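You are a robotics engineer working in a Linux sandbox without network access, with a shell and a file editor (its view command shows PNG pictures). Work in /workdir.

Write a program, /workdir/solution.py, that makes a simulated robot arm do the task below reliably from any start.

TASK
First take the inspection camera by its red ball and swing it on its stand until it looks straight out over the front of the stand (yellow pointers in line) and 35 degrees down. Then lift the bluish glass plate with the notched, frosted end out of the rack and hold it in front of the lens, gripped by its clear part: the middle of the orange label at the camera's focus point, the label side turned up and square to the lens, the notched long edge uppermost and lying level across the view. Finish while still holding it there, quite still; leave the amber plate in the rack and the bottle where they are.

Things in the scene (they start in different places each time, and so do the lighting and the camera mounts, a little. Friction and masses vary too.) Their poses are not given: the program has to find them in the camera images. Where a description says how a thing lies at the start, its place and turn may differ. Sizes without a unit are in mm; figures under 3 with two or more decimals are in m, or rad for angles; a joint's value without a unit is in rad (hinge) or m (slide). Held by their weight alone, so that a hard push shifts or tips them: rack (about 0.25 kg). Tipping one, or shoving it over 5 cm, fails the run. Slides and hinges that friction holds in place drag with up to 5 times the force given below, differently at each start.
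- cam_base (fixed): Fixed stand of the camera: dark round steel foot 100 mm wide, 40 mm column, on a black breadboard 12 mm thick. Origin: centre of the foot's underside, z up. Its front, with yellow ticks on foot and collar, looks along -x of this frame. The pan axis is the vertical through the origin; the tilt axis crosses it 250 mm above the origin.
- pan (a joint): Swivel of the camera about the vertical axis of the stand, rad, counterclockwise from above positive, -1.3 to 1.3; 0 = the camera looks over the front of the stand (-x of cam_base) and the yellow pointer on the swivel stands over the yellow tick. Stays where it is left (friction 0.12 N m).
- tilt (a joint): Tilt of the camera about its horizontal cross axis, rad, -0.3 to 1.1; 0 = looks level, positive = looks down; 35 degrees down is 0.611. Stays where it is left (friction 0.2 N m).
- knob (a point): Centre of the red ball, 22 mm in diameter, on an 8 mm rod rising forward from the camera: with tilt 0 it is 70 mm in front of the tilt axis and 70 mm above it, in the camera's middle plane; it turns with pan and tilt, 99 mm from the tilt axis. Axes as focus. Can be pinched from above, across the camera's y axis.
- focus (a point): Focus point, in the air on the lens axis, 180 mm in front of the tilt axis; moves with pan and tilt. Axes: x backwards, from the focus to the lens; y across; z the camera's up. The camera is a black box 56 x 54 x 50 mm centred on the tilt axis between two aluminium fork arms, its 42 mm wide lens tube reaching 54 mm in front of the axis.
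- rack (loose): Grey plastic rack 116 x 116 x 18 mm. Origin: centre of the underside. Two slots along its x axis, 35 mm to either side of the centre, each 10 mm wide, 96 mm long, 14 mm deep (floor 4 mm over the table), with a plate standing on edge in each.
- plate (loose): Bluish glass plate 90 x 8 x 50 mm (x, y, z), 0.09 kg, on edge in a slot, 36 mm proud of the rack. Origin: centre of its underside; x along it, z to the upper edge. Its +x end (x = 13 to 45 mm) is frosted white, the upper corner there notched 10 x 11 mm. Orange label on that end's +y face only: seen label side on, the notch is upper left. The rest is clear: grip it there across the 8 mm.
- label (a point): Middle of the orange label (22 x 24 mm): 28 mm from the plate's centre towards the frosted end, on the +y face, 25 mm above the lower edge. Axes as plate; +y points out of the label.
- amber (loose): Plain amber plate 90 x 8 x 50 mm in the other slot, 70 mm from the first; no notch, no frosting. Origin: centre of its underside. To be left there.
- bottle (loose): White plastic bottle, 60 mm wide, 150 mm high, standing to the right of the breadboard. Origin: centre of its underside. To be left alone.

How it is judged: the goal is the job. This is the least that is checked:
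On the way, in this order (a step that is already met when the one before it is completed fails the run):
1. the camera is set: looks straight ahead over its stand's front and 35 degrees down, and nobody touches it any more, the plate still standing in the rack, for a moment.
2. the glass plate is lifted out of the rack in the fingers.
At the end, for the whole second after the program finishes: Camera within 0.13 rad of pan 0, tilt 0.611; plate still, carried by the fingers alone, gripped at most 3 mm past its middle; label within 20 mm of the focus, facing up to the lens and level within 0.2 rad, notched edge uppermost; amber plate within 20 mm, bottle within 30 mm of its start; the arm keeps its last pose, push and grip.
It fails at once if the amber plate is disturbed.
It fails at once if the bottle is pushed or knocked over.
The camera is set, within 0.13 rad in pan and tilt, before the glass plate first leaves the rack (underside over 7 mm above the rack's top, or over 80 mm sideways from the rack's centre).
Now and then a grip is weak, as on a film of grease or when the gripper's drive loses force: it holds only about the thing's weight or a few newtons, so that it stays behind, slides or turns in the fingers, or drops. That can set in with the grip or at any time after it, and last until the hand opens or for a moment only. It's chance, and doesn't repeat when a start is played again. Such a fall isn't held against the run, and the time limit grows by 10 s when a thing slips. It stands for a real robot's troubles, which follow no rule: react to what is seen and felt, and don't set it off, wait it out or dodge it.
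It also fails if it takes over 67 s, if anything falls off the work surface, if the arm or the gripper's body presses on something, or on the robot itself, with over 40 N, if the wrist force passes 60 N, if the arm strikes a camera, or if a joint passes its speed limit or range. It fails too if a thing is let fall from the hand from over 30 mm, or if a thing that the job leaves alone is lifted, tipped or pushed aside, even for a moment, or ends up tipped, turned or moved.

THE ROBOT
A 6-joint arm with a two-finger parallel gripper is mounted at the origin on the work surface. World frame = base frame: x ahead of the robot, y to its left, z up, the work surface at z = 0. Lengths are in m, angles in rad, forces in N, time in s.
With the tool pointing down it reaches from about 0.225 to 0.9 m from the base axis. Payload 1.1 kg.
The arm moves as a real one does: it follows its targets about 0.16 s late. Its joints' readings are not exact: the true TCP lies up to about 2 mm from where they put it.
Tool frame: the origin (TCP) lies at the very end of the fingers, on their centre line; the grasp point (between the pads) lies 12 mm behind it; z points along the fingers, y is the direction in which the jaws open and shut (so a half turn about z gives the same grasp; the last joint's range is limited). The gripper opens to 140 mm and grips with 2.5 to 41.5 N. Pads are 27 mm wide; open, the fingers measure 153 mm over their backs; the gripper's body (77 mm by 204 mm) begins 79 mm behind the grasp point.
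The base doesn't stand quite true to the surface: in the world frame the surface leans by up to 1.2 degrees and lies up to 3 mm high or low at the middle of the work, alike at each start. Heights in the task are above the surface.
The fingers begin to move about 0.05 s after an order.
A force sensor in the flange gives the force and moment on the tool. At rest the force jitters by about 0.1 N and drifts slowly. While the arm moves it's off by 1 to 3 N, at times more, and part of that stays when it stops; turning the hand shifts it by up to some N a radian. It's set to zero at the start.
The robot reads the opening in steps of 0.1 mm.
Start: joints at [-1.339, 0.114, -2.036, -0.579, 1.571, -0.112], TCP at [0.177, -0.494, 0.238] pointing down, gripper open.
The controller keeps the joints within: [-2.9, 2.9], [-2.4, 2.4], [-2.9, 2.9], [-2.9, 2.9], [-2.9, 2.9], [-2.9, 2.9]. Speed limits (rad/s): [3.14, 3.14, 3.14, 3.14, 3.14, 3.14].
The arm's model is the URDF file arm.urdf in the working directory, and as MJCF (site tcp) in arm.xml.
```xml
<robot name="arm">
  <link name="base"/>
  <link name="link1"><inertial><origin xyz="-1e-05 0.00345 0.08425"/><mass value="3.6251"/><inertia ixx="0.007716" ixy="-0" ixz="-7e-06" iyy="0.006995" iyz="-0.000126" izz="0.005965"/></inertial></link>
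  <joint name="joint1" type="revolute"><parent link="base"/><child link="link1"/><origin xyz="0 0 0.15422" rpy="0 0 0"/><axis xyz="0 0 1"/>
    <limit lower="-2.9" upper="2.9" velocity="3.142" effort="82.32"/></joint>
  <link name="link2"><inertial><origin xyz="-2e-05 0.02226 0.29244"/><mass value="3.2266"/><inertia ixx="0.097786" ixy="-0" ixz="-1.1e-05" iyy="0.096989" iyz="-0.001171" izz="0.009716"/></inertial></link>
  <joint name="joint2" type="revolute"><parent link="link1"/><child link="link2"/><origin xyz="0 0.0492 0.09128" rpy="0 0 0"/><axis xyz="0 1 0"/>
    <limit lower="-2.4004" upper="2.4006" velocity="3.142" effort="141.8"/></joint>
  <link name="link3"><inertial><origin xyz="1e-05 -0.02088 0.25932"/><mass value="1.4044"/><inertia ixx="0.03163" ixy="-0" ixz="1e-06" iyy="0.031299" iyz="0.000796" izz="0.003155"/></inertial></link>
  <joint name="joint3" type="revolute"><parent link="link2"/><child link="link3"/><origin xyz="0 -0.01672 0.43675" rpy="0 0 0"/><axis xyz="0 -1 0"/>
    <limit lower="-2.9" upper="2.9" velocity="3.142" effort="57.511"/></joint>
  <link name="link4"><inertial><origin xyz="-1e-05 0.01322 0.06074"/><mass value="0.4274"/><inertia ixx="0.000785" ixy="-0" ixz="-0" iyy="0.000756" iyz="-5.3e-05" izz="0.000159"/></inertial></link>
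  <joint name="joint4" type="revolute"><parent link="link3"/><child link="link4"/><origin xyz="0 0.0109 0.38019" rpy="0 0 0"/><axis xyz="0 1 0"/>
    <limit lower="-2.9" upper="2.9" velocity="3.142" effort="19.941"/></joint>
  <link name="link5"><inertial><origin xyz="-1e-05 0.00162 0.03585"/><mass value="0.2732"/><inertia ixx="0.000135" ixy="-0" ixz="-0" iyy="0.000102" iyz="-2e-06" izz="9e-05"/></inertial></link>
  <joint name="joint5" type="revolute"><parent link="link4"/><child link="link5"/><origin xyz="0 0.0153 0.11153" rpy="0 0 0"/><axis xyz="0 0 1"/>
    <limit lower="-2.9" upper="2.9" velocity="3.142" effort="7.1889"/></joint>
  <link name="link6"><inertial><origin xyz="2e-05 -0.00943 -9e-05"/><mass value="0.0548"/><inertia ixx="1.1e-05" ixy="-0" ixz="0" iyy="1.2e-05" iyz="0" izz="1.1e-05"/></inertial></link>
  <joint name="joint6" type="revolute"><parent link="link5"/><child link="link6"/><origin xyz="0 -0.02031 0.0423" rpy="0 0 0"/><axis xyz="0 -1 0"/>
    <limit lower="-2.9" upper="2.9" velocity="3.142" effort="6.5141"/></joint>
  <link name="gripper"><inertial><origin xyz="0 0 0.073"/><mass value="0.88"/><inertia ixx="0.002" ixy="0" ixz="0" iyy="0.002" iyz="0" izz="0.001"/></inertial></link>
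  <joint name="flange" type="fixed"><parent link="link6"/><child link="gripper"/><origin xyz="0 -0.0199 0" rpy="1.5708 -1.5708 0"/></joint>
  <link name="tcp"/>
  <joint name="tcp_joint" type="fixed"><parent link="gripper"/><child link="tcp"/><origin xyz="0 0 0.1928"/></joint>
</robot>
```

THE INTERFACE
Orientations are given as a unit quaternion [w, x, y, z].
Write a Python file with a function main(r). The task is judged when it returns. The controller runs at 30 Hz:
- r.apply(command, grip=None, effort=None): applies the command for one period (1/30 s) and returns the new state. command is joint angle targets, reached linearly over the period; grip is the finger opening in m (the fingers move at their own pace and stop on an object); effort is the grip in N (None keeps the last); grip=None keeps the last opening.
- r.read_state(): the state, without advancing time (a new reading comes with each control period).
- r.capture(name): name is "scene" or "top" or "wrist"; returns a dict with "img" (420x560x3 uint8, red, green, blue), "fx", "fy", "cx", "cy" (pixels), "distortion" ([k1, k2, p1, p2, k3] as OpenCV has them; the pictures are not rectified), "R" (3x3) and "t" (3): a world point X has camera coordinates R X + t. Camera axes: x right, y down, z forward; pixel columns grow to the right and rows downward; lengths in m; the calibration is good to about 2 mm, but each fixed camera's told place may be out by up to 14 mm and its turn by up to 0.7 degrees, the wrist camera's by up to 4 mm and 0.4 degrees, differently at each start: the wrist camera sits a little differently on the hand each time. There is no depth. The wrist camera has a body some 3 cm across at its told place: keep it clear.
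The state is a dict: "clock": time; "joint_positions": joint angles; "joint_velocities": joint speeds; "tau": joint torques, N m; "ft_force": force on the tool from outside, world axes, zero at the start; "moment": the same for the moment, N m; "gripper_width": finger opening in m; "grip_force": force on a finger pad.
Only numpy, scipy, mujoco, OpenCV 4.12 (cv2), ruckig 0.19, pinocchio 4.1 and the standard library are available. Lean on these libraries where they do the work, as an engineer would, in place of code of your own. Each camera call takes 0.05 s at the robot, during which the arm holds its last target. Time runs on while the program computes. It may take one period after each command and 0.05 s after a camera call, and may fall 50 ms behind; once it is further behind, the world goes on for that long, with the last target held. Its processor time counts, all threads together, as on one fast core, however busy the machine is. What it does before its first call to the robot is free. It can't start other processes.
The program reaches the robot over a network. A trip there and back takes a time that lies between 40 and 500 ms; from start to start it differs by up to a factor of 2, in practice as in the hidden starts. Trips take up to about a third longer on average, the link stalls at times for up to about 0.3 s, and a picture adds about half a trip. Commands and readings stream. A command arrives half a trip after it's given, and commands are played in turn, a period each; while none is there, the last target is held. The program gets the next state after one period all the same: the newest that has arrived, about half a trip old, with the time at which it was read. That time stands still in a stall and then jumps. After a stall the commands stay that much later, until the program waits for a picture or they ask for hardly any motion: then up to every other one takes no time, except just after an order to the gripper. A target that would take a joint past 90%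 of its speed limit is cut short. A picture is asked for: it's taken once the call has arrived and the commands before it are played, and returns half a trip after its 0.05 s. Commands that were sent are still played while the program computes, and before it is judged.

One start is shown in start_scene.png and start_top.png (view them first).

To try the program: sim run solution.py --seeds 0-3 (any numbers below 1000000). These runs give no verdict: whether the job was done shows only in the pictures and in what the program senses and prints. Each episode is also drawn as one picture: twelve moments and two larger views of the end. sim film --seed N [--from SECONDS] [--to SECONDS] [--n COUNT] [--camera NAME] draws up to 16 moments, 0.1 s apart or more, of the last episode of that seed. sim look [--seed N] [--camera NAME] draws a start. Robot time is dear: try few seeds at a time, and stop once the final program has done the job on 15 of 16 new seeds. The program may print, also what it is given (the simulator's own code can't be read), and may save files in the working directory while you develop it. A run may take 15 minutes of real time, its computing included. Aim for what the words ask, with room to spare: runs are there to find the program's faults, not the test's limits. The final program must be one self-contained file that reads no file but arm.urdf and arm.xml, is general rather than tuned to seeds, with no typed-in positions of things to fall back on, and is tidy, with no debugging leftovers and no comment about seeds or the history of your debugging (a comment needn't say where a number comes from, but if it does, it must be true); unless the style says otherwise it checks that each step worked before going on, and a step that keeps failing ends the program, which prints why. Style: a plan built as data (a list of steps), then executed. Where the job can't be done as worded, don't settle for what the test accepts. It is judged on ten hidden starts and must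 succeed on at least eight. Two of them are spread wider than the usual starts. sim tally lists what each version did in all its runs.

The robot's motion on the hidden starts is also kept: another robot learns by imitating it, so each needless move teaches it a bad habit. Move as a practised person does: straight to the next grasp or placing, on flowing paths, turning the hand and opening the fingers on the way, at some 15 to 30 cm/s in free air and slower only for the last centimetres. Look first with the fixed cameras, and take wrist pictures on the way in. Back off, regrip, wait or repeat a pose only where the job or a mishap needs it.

View /workdir/start_scene.png

View /workdir/start_top.png

```bash
cd /workdir; ls -la; cat arm.xml; sim --help; sim run --help; sim look --help; sim film --help; nproc; python -V
```

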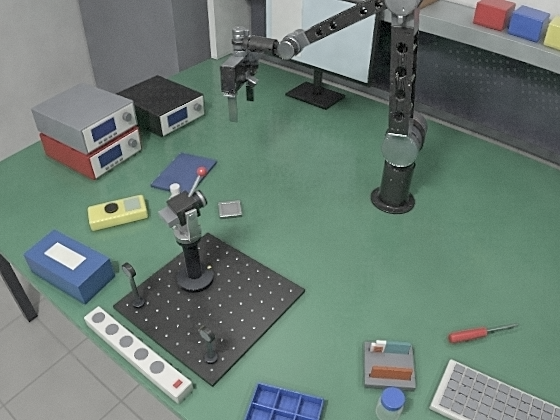

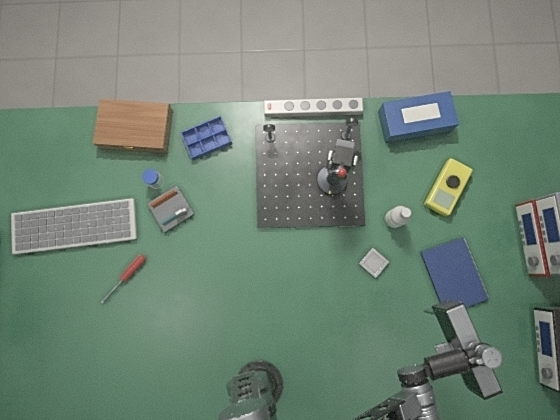

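```text
total 708
drwxr-xr-x  3 agent agent   4096 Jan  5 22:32 .
drwxr-xr-x 23 root  root    4096 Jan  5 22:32 ..
-rw-r--r--  1 agent agent   3032 Jan  1  1970 arm.urdf
-rw-r--r--  1 agent agent   2071 Jan  1  1970 arm.xml
drwxr-xr-x  2 agent agent   4096 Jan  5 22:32 pics
-rw-r--r--  1 agent agent 361104 Jan  1  1970 start_scene.png
-rw-r--r--  1 agent agent 338619 Jan  1  1970 start_top.png
<mujoco model="arm">
  <compiler angle="radian" eulerseq="XYZ"/>
  <worldbody>
    <body name="link1" pos="0 0 0.15422" euler="0 0 0">
      <joint name="joint1" axis="0 0 1" range="-2.9 2.9" armature="1.65"/>
      <inertial pos="-1e-05 0.00345 0.08425" mass="3.6251" fullinertia="0.007716 0.006995 0.005965 -0 -7e-06 -0.000126"/>
      <body name="link2" pos="0 0.0492 0.09128" euler="0 0 0">
        <joint name="joint2" axis="0 1 0" range="-2.4004 2.4006" armature="4.02"/>
        <inertial pos="-2e-05 0.02226 0.29244" mass="3.2266" fullinertia="0.097786 0.096989 0.009716 -0 -1.1e-05 -0.001171"/>
        <body name="link3" pos="0 -0.01672 0.43675" euler="0 0 0">
          <joint name="joint3" axis="0 -1 0" range="-2.9 2.9" armature="0.883"/>
          <inertial pos="1e-05 -0.02088 0.25932" mass="1.4044" fullinertia="0.03163 0.031299 0.003155 -0 1e-06 0.000796"/>
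          <body name="link4" pos="0 0.0109 0.38019" euler="0 0 0">
            <joint name="joint4" axis="0 1 0" range="-2.9 2.9" armature="0.167"/>
            <inertial pos="-1e-05 0.01322 0.06074" mass="0.4274" fullinertia="0.000785 0.000756 0.000159 -0 -0 -5.3e-05"/>
            <body name="link5" pos="0 0.0153 0.11153" euler="0 0 0">
              <joint name="joint5" axis="0 0 1" range="-2.9 2.9" armature="0.0232"/>
              <inertial pos="-1e-05 0.00162 0.03585" mass="0.2732" fullinertia="0.000135 0.000102 9e-05 -0 -0 -2e-06"/>
              <body name="link6" pos="0 -0.02031 0.0423" euler="0 0 0">
                <joint name="joint6" axis="0 -1 0" range="-2.9 2.9" armature="0.0136"/>
                <inertial pos="2e-05 -0.00943 -9e-05" mass="0.0548" fullinertia="1.1e-05 1.2e-05 1.1e-05 -0 0 0"/>
                <body name="gripper" pos="0 -0.0199 0" euler="1.5708 -1.5708 0">
                  <inertial pos="0 0 0.073" mass="0.88" diaginertia="0.002 0.002 0.001"/>
                  <site name="tcp" pos="0 0 0.1928"/>
                </body>
              </body>
            </body>
          </body>
        </body>
      </body>
    </body>
  </worldbody>
</mujoco>usage: sim [-h] {run,look,film,tally} ...

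positional arguments:
  {run,look,film,tally}

options:
  -h, --help            show this help message and exit
usage: sim run [-h] [--seeds SEEDS] [--film] program

positional arguments:
  program

options:
  -h, --help     show this help message and exit
  --seeds SEEDS
  --film
usage: sim look [-h] [--seed SEED] [--camera CAMERA]

options:
  -h, --help       show this help message and exit
  --seed SEED
  --camera CAMERA
usage: sim film [-h] [--seed SEED] [--from START] [--to STOP] [--n N]
                [--camera CAMERA]

options:
  -h, --help       show this help message and exit
  --seed SEED
  --from START
  --to STOP
  --n N
  --camera CAMERA
4
Python 3.13.15
```

```bash
cd /workdir; for s in 1 2; do sim look --seed $s; done; sim look --seed 1 --camera wrist; sim look --seed 1 --camera top; ls pics; sim tally
```

```text
picture: /workdir/pics/look_1.png
picture: /workdir/pics/look_2.png
picture: /workdir/pics/look_3.png
picture: /workdir/pics/look_4.png
look_1.png
look_2.png
look_3.png
look_4.png
no runs yet
```

View /workdir/pics/look_1.png

View /workdir/pics/look_2.png

View /workdir/pics/look_3.png

View /workdir/pics/look_4.png

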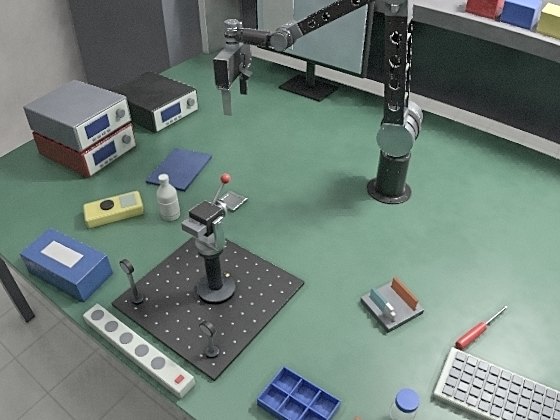

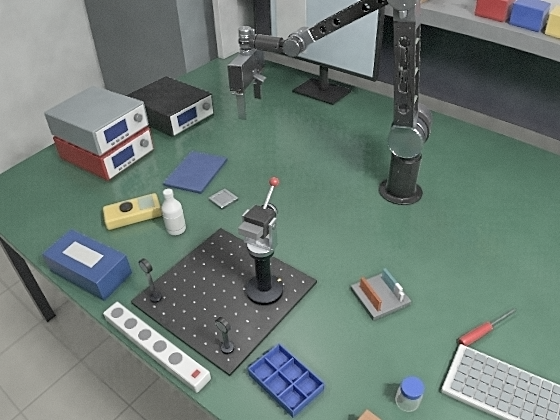

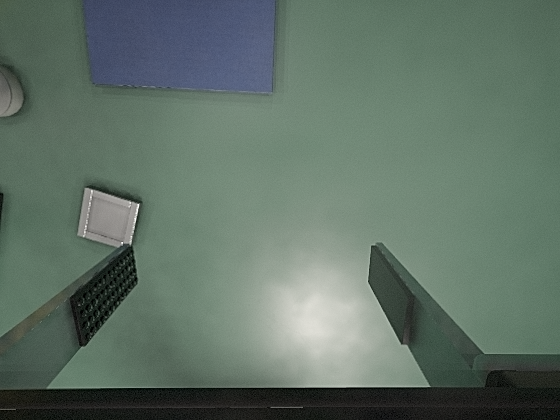

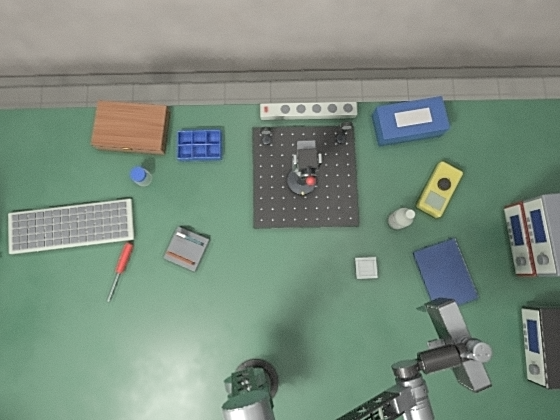

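```bash
cd /workdir; mkdir -p data; cat > grab.py <<'E'
import pickle, time, numpy as np, os
def main(r):
    s=r.read_state(); d={'s':s}
    t=[s['clock']]
    for n in ('scene','top','wrist'):
        d[n]=r.capture(n); t.append(r.read_state()['clock'])
    f='data/g_%d.pkl'%(int(d['top']['img'].astype(int).sum()))
    pickle.dump(d,open(f,'wb'))
    print(f,np.round(t,3))
    for n in ('scene','top','wrist'):
        c=d[n]; R=np.array(c['R']);print(n,np.round([c['fx'],c['fy'],c['cx'],c['cy']],1),np.round(c['distortion'],3),np.round(-R.T@c['t'],4),np.round(R[2],3))
E
sim run grab.py --seeds 0-11
```

```text
seed 0: ran (2.03 s)
  peaks (forces smoothed over 0.04 s; joint_speed as a share of its limit): {'wrist_N': 0.02, 'joint_speed': 0.0}
  printed:
    data/g_93565401.pkl [0.    0.175 0.417 0.667]
    scene [474.9 474.9 283.7 221.5] [-0.164  0.     0.     0.     0.   ] [1.2057 0.4541 1.0049] [-0.591 -0.44  -0.676]
    top [399.4 399.4 276.8 211.4] [-0.01  0.    0.    0.    0.  ] [ 0.3702 -0.0768  1.3406] [ 0.139 -0.008 -0.99 ]
    wrist [314.3 314.3 278.4 207.8] [0.007 0.    0.    0.    0.   ] [ 0.1933 -0.5785  0.4095] [-0.098  0.275 -0.956]
seed 1: ran (1.86 s)
  peaks (forces smoothed over 0.04 s; joint_speed as a share of its limit): {'wrist_N': 0.02, 'joint_speed': 0.0}
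  printed:
    data/g_92127295.pkl [0.    0.133 0.333 0.508]
    scene [474.9 474.9 283.7 221.5] [-0.164  0.     0.     0.     0.   ] [1.2115 0.4348 0.9589] [-0.604 -0.431 -0.671]
    top [399.4 399.4 276.8 211.4] [-0.01  0.    0.    0.    0.  ] [ 0.3429 -0.0631  1.3555] [ 0.148  0.001 -0.989]
    wrist [314.3 314.3 278.4 207.8] [0.007 0.    0.    0.    0.   ] [ 0.1933 -0.5785  0.4095] [-0.098  0.275 -0.956]
seed 2: ran (1.81 s)
  peaks (forces smoothed over 0.04 s; joint_speed as a share of its limit): {'wrist_N': 0.02, 'joint_speed': 0.0}
  printed:
    data/g_78303974.pkl [0.    0.125 0.3   0.475]
    scene [474.9 474.9 283.7 221.5] [-0.164  0.     0.     0.     0.   ] [1.2222 0.4665 0.9825] [-0.587 -0.456 -0.669]
    top [399.4 399.4 276.8 211.4] [-0.01  0.    0.    0.    0.  ] [ 0.3615 -0.0499  1.3695] [ 0.147 -0.027 -0.989]
    wrist [314.3 314.3 278.4 207.8] [0.007 0.    0.    0.    0.   ] [ 0.1933 -0.5785  0.4095] [-0.098  0.275 -0.956]
seed 3: ran (2.02 s)
  peaks (forces smoothed over 0.04 s; joint_speed as a share of its limit): {'wrist_N': 0.02, 'joint_speed': 0.0}
  printed:
    data/g_84393526.pkl [0.    0.167 0.408 0.65 ]
    scene [474.9 474.9 283.7 221.5] [-0.164  0.     0.     0.     0.   ] [1.2241 0.4529 0.9844] [-0.588 -0.453 -0.67 ]
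    top [399.4 399.4 276.8 211.4] [-0.01  0.    0.    0.    0.  ] [ 0.3736 -0.0663  1.3687] [ 0.113  0.001 -0.994]
    wrist [314.3 314.3 278.4 207.8] [0.007 0.    0.    0.    0.   ] [ 0.1933 -0.5785  0.4095] [-0.098  0.275 -0.956]
seed 4: ran (1.89 s)
  peaks (forces smoothed over 0.04 s; joint_speed as a share of its limit): {'wrist_N': 0.02, 'joint_speed': 0.0}
  printed:
    data/g_86337567.pkl [0.    0.158 0.342 0.55 ]
    scene [474.9 474.9 283.7 221.5] [-0.164  0.     0.     0.     0.   ] [1.2208 0.4756 0.9908] [-0.609 -0.448 -0.654]
    top [399.4 399.4 276.8 211.4] [-0.01  0.    0.    0.    0.  ] [ 0.3456 -0.0774  1.3555] [ 0.15   0.011 -0.989]
    wrist [314.3 314.3 278.4 207.8] [0.007 0.    0.    0.    0.   ] [ 0.1933 -0.5785  0.4095] [-0.098  0.275 -0.956]
seed 5: ran (1.92 s)
  peaks (forces smoothed over 0.04 s; joint_speed as a share of its limit): {'wrist_N': 0.02, 'joint_speed': 0.0}
  printed:
    data/g_78143810.pkl [0.    0.158 0.358 0.558]
    scene [474.9 474.9 283.7 221.5] [-0.164  0.     0.     0.     0.   ] [1.2157 0.4468 0.9874] [-0.588 -0.46  -0.666]
    top [399.4 399.4 276.8 211.4] [-0.01  0.    0.    0.    0.  ] [ 0.357  -0.054   1.3453] [ 0.136 -0.024 -0.99 ]
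    wrist [314.3 314.3 278.4 207.8] [0.007 0.    0.    0.    0.   ] [ 0.1933 -0.5785  0.4095] [-0.098  0.275 -0.956]
seed 6: ran (1.97 s)
  peaks (forces smoothed over 0.04 s; joint_speed as a share of its limit): {'wrist_N': 0.02, 'joint_speed': 0.0}
  printed:
    data/g_81879925.pkl [0.    0.158 0.383 0.608]
    scene [474.9 474.9 283.7 221.5] [-0.164  0.     0.     0.     0.   ] [1.2091 0.4549 0.9962] [-0.587 -0.442 -0.678]
    top [399.4 399.4 276.8 211.4] [-0.01  0.    0.    0.    0.  ] [ 0.3807 -0.0779  1.3533] [ 0.126 -0.01  -0.992]
    wrist [314.3 314.3 278.4 207.8] [0.007 0.    0.    0.    0.   ] [ 0.1933 -0.5785  0.4095] [-0.098  0.275 -0.956]
seed 7: ran (1.92 s)
  peaks (forces smoothed over 0.04 s; joint_speed as a share of its limit): {'wrist_N': 0.02, 'joint_speed': 0.0}
  printed:
    data/g_87988361.pkl [0.    0.158 0.358 0.567]
    scene [474.9 474.9 283.7 221.5] [-0.164  0.     0.     0.     0.   ] [1.1974 0.4433 0.9609] [-0.596 -0.454 -0.662]
    top [399.4 399.4 276.8 211.4] [-0.01  0.    0.    0.    0.  ] [ 0.3376 -0.0769  1.3417] [ 0.159  0.013 -0.987]
    wrist [314.3 314.3 278.4 207.8] [0.007 0.    0.    0.    0.   ] [ 0.1933 -0.5785  0.4095] [-0.098  0.275 -0.956]
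seed 8: ran (1.9 s)
  peaks (forces smoothed over 0.04 s; joint_speed as a share of its limit): {'wrist_N': 0.02, 'joint_speed': 0.0}
  printed:
    data/g_76784290.pkl [0.    0.175 0.358 0.55 ]
    scene [474.9 474.9 283.7 221.5] [-0.164  0.     0.     0.     0.   ] [1.2432 0.4578 0.9598] [-0.618 -0.464 -0.635]
    top [399.4 399.4 276.8 211.4] [-0.01  0.    0.    0.    0.  ] [ 0.3789 -0.0611  1.3578] [ 0.125 -0.031 -0.992]
    wrist [314.3 314.3 278.4 207.8] [0.007 0.    0.    0.    0.   ] [ 0.1933 -0.5785  0.4095] [-0.098  0.275 -0.956]
seed 9: ran (2.1 s)
  peaks (forces smoothed over 0.04 s; joint_speed as a share of its limit): {'wrist_N': 0.02, 'joint_speed': 0.0}
  printed:
    data/g_88121844.pkl [0.    0.2   0.458 0.725]
    scene [474.9 474.9 283.7 221.5] [-0.164  0.     0.     0.     0.   ] [1.2081 0.4653 0.9737] [-0.593 -0.457 -0.663]
    top [399.4 399.4 276.8 211.4] [-0.01  0.    0.    0.    0.  ] [ 0.3626 -0.0619  1.364 ] [ 0.151 -0.011 -0.988]
    wrist [314.3 314.3 278.4 207.8] [0.007 0.    0.    0.    0.   ] [ 0.1933 -0.5785  0.4095] [-0.098  0.275 -0.956]
seed 10: ran (1.82 s)
  peaks (forces smoothed over 0.04 s; joint_speed as a share of its limit): {'wrist_N': 0.02, 'joint_speed': 0.0}
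  printed:
    data/g_77918222.pkl [0.    0.125 0.308 0.475]
    scene [474.9 474.9 283.7 221.5] [-0.164  0.     0.     0.     0.   ] [1.2086 0.4661 0.9868] [-0.576 -0.447 -0.684]
    top [399.4 399.4 276.8 211.4] [-0.01  0.    0.    0.    0.  ] [ 0.3846 -0.0802  1.3672] [ 0.1   -0.006 -0.995]
    wrist [314.3 314.3 278.4 207.8] [0.007 0.    0.    0.    0.   ] [ 0.1933 -0.5785  0.4095] [-0.098  0.275 -0.956]
seed 11: ran (2.01 s)
  peaks (forces smoothed over 0.04 s; joint_speed as a share of its limit): {'wrist_N': 0.02, 'joint_speed': 0.0}
  printed:
    data/g_89655734.pkl [0.    0.183 0.408 0.642]
    scene [474.9 474.9 283.7 221.5] [-0.164  0.     0.     0.     0.   ] [1.1988 0.4725 0.9838] [-0.59  -0.464 -0.661]
    top [399.4 399.4 276.8 211.4] [-0.01  0.    0.    0.    0.  ] [ 0.3498 -0.074   1.3693] [ 0.138  0.009 -0.99 ]
    wrist [314.3 314.3 278.4 207.8] [0.007 0.    0.    0.    0.   ] [ 0.1933 -0.5785  0.4095] [-0.098  0.275 -0.956]
12 run
```

```bash
cd /workdir; i=0; for k in 93565401 92127295 78303974 84393526 86337567 78143810 81879925 87988361 76784290 88121844 77918222 89655734; do mv data/g_$k.pkl data/s$i.pkl; i=$((i+1)); done
cat > v.py <<'E'
import pickle,cv2,numpy as np
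def proj(c,X):
    K=np.array([[c['fx'],0,c['cx']],[0,c['fy'],c['cy']],[0,0,1]])
    return cv2.projectPoints(np.array(X,float).reshape(-1,3),cv2.Rodrigues(np.array(c['R']))[0],np.array(c['t']),K,np.array(c['distortion']))[0].reshape(-1,2)
def sheet(ims,n,f):
    while len(ims)%n: ims.append(ims[0]*0)
    cv2.imwrite(f,np.vstack([np.hstack(ims[i:i+n]) for i in range(0,len(ims),n)])[...,::-1])
if __name__=='__main__':
    D=[pickle.load(open(f'data/s{i}.pkl','rb')) for i in range(12)]
    sheet([cv2.resize(d['top']['img'][90:310,110:440],None,fx=1.8,fy=1.8,interpolation=cv2.INTER_CUBIC) for d in D],3,'a.png')
    sheet([cv2.resize(d['scene']['img'][150:420,110:470],None,fx=1.6,fy=1.6,interpolation=cv2.INTER_CUBIC) for d in D],3,'b.png')
E
python v.py
```

View /workdir/a.png

View /workdir/b.png

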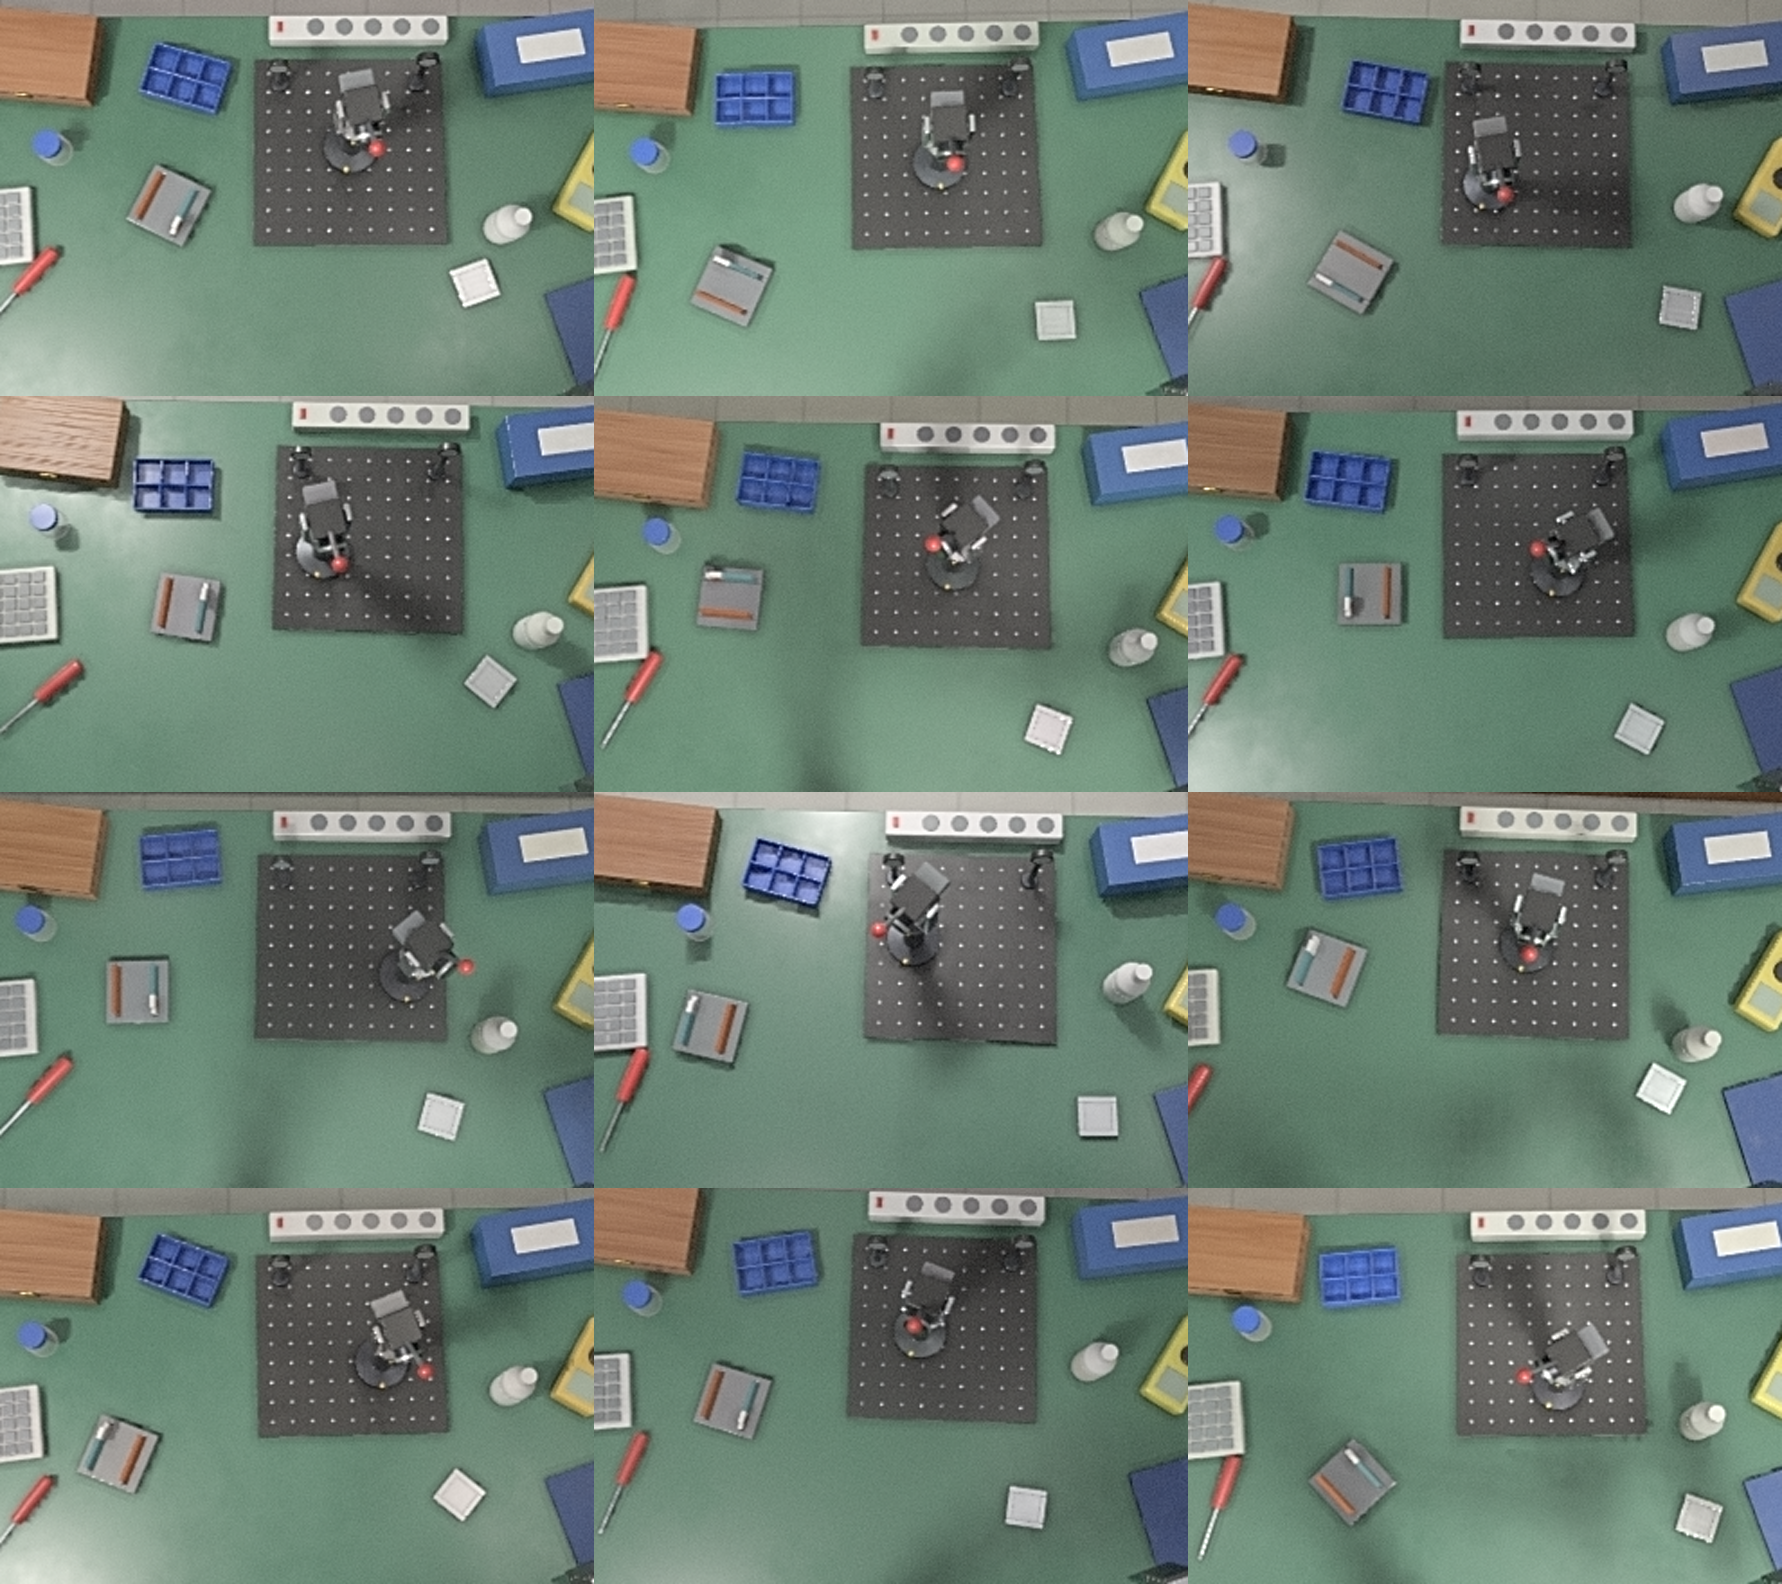

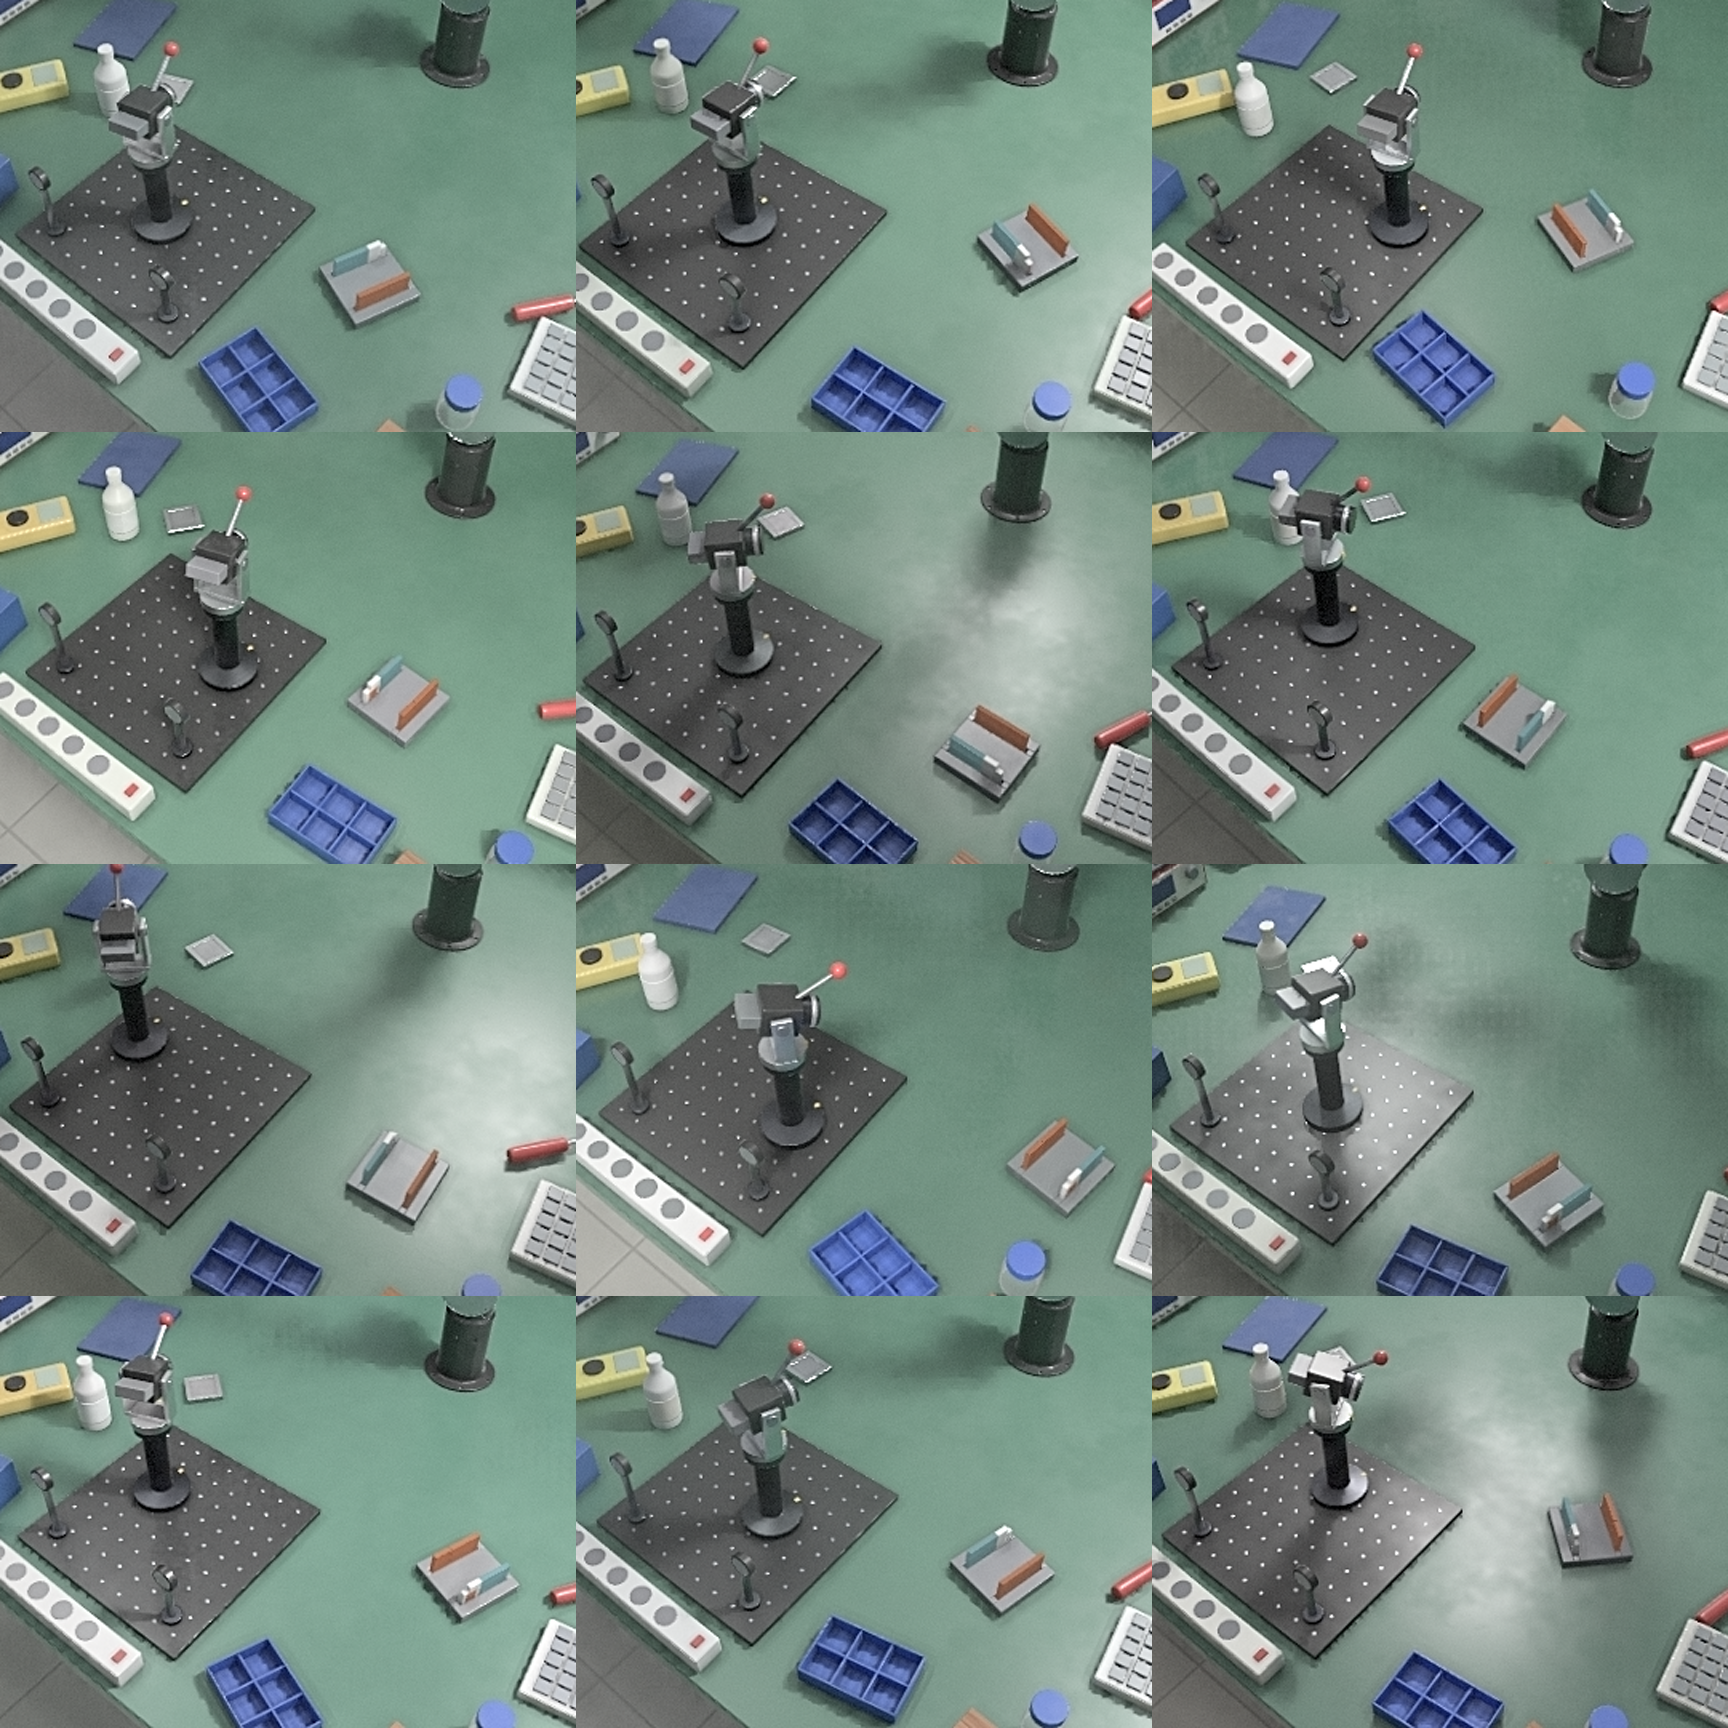

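```bash
cd /workdir; cat > ex.py <<'E'
import pickle, numpy as np, cv2, mujoco
from scipy.spatial.transform import Rotation as Rot
M=mujoco.MjModel.from_xml_path('arm.xml'); D=mujoco.MjData(M)
def fk(q):
    D.qpos[:]=q; mujoco.mj_kinematics(M,D); return D.site_xpos[0].copy(),D.site_xmat[0].reshape(3,3).copy()
def ik(p,R,q):
    q=np.array(q,float);J=np.zeros((6,6))
    for i in range(100):
        p0,R0=fk(q); e=np.r_[p-p0,cv2.Rodrigues(R@R0.T)[0].ravel()]
        if abs(e).max()<2e-5:break
        mujoco.mj_comPos(M,D); mujoco.mj_jacSite(M,D,J[:3],J[3:],0)
        d=np.linalg.solve(J.T@J+1e-6*np.eye(6),J.T@e); q+=d*min(1,.3/abs(d).max())
    return q
def K(c): return np.array([[c['fx'],0,c['cx']],[0,c['fy'],c['cy']],[0,0,1]])
def ray(c,uv):
    n=cv2.undistortPoints(np.array(uv,float).reshape(1,1,2),K(c),np.array(c['distortion'])).ravel()
    R=np.array(c['R']);d=R.T@np.r_[n,1];return -R.T@c['t'],d/np.linalg.norm(d)
def blobs(m,lo,hi):
    n,l,s,c=cv2.connectedComponentsWithStats(m.astype(np.uint8));return [(c[i],s[i,4]) for i in range(1,n) if lo<=s[i,4]<=hi]
def tri(a,b,f,lo,hi,z0,z1):
    out=[]
    for u,na in blobs(f(a['img']),lo,hi):
        for v,nb in blobs(f(b['img']),lo,hi):
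            o,d=ray(a,u);p,e=ray(b,v);s=np.linalg.lstsq(np.c_[d,-e],p-o,rcond=None)[0]
            X,Y=o+s[0]*d,p+s[1]*e
            if z0<X[2]<z1 and np.linalg.norm(X-Y)<.05: out.append((np.linalg.norm(X-Y),(X+Y)/2,na,nb))
    return sorted(out,key=lambda x:x[0])
def red(i):
    h=cv2.cvtColor(i,cv2.COLOR_RGB2HSV);return ((h[...,0]<5)|(h[...,0]>170))&(h[...,1]>90)&(h[...,2]>60)
def amb(i):
    h=cv2.cvtColor(i,cv2.COLOR_RGB2HSV);return (h[...,0]>4)&(h[...,0]<16)&(h[...,1]>100)&(h[...,2]>50)
def ori(yaw,pitch): return Rot.from_euler('ZY',[yaw,-pitch]).as_matrix()@R0
R0=np.diag([1.,-1,-1])
def main(r):
    global R0
    s=r.read_state();q=np.array(s['joint_positions']);d={n:r.capture(n) for n in('scene','top','wrist')}
    p,R=fk(q)
    if R[:2,0]@p[:2]<0: R0=np.diag([-1.,1,-1])
    B=tri(d['top'],d['scene'],red,15,120,.22,.4)[0][1];A=tri(d['top'],d['scene'],amb,30,500,-.02,.08)[0][1]
    d['w']=[];log=[]
    def go(p,R,T,g):
        nonlocal q
        q1=ik(p,R,q);n=int(T*30)
        for i in range(1,n+1):
            u=i/n;c=q+(q1-q)*(u*u*(3-2*u));log.append((c,r.apply(c,grip=g)))
        q=q1;c=r.capture('wrist');c['q']=q;c['s']=r.read_state();d['w'].append(c)
    go(B+[-.16,-.10,0.0],ori(-.2,.5),2,.1)
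    go(B+[-.09,-.04,0.02],ori(0,.45),1,.1)
    go(B+[0,0,.05],ori(0,0),1,.06)
    go(np.r_[A[:2],.36],ori(.5,0),2,.06)
    go(np.r_[A[:2],.16],ori(.5,0),1.2,.06)
    go(np.r_[A[:2],.10],ori(.5,0),.8,.06)
    c=r.capture('wrist');c['q']=q;c['s']=r.read_state();d['w'].append(c)
    d['log']=log
    pickle.dump(d,open('data/e_%d.pkl'%int(B[1]*-1000),'wb'));print(B,A)
if __name__=='__main__':
    np.set_printoptions(precision=4,suppress=True)
    for i in range(12):
        d=pickle.load(open(f'data/s{i}.pkl','rb'))
        print(i,tri(d['top'],d['scene'],red,15,120,.22,.4),'\n  ',tri(d['top'],d['scene'],amb,30,500,-.02,.08))
    p,R=fk(d['s']['joint_positions']);c=d['wrist'];print(p,R,R.T@(-np.array(c['R']).T@c['t']-p),R.T@np.array(c['R']).T,d['s'],sep='\n')
E
python ex.py
```

```text
0 [(np.float64(0.00840073795691136), array([ 0.6096, -0.1915,  0.3363]), np.int32(75), np.int32(32))] 
   [(np.float64(0.011768531977249358), array([0.5925, 0.1905, 0.059 ]), np.int32(86), np.int32(145))]
1 [(np.float64(0.021737217371913885), array([ 0.5894, -0.1612,  0.3127]), np.int32(66), np.int32(39))] 
   []
2 [(np.float64(0.01971195168548885), array([ 0.5498, -0.0959,  0.3197]), np.int32(60), np.int32(39))] 
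   []
3 [(np.float64(0.007933332685922416), array([ 0.5702, -0.1185,  0.3064]), np.int32(71), np.int32(43))] 
   [(np.float64(0.007157954668062754), array([0.5435, 0.1927, 0.0216]), np.int32(66), np.int32(170))]
4 [(np.float64(0.00833016255924035), array([ 0.6069, -0.1229,  0.3408]), np.int32(71), np.int32(28))] 
   [(np.float64(0.0011677659179965148), array([0.5454, 0.2537, 0.0405]), np.int32(63), np.int32(258))]
5 [(np.float64(0.012573860709375283), array([ 0.5953, -0.1563,  0.3326]), np.int32(75), np.int32(42))] 
   [(np.float64(0.008645849573030998), array([0.5824, 0.0957, 0.0311]), np.int32(36), np.int32(176))]
6 [(np.float64(0.007445508722026858), array([ 0.5828, -0.3283,  0.3317]), np.int32(36), np.int32(26))] 
   []
7 [(np.float64(0.011596245373245615), array([ 0.6176, -0.0312,  0.3151]), np.int32(43), np.int32(63))] 
   [(np.float64(0.015435178739143747), array([0.5016, 0.2552, 0.038 ]), np.int32(90), np.int32(139))]
8 [] 
   [(np.float64(0.0018775297734011686), array([0.6147, 0.1716, 0.0231]), np.int32(94), np.int32(124))]
9 [(np.float64(0.011769809090340973), array([ 0.5675, -0.2549,  0.3169]), np.int32(64), np.int32(23))] 
   [(np.float64(0.009106039151426227), array([0.4726, 0.2381, 0.0463]), np.int32(93), np.int32(208))]
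10 [(np.float64(0.007824719307220365), array([ 0.6079, -0.109 ,  0.3296]), np.int32(62), np.int32(34))] 
   [(np.float64(0.009238953282055843), array([0.5353, 0.2575, 0.0245]), np.int32(67), np.int32(108))]
11 [(np.float64(0.014536468189346891), array([ 0.549 , -0.123 ,  0.3099]), np.int32(57), np.int32(39))] 
   [(np.float64(0.011179767164877966), array([0.3779, 0.2159, 0.0293]), np.int32(53), np.int32(116))]
[ 0.1768 -0.4935  0.2374]
[[ 0.3371 -0.9415 -0.0007]
 [-0.9415 -0.3371  0.0028]
 [-0.0029 -0.0003 -1.    ]]
[ 0.0851  0.0131 -0.1724]
[[-0.0002 -0.9572 -0.2894]
 [ 1.     -0.0001 -0.0003]
 [ 0.0002 -0.2894  0.9572]]
{'clock': 0.0, 'joint_positions': array([-1.339 ,  0.1145, -2.037 , -0.5778,  1.5708, -0.112 ]), 'joint_velocities': array([ 0.0002, -0.0001, -0.0002, -0.0015,  0.0001, -0.0002]), 'tau': array([  0.1232, -12.8274,  10.1799,  -2.1014,   0.0174,  -0.0778]), 'ft_force': array([0., 0., 0.]), 'moment': array([ 0.0057, -0.0106, -0.0095]), 'grip_force': 0.0, 'gripper_width': 0.13964600000000002}
```

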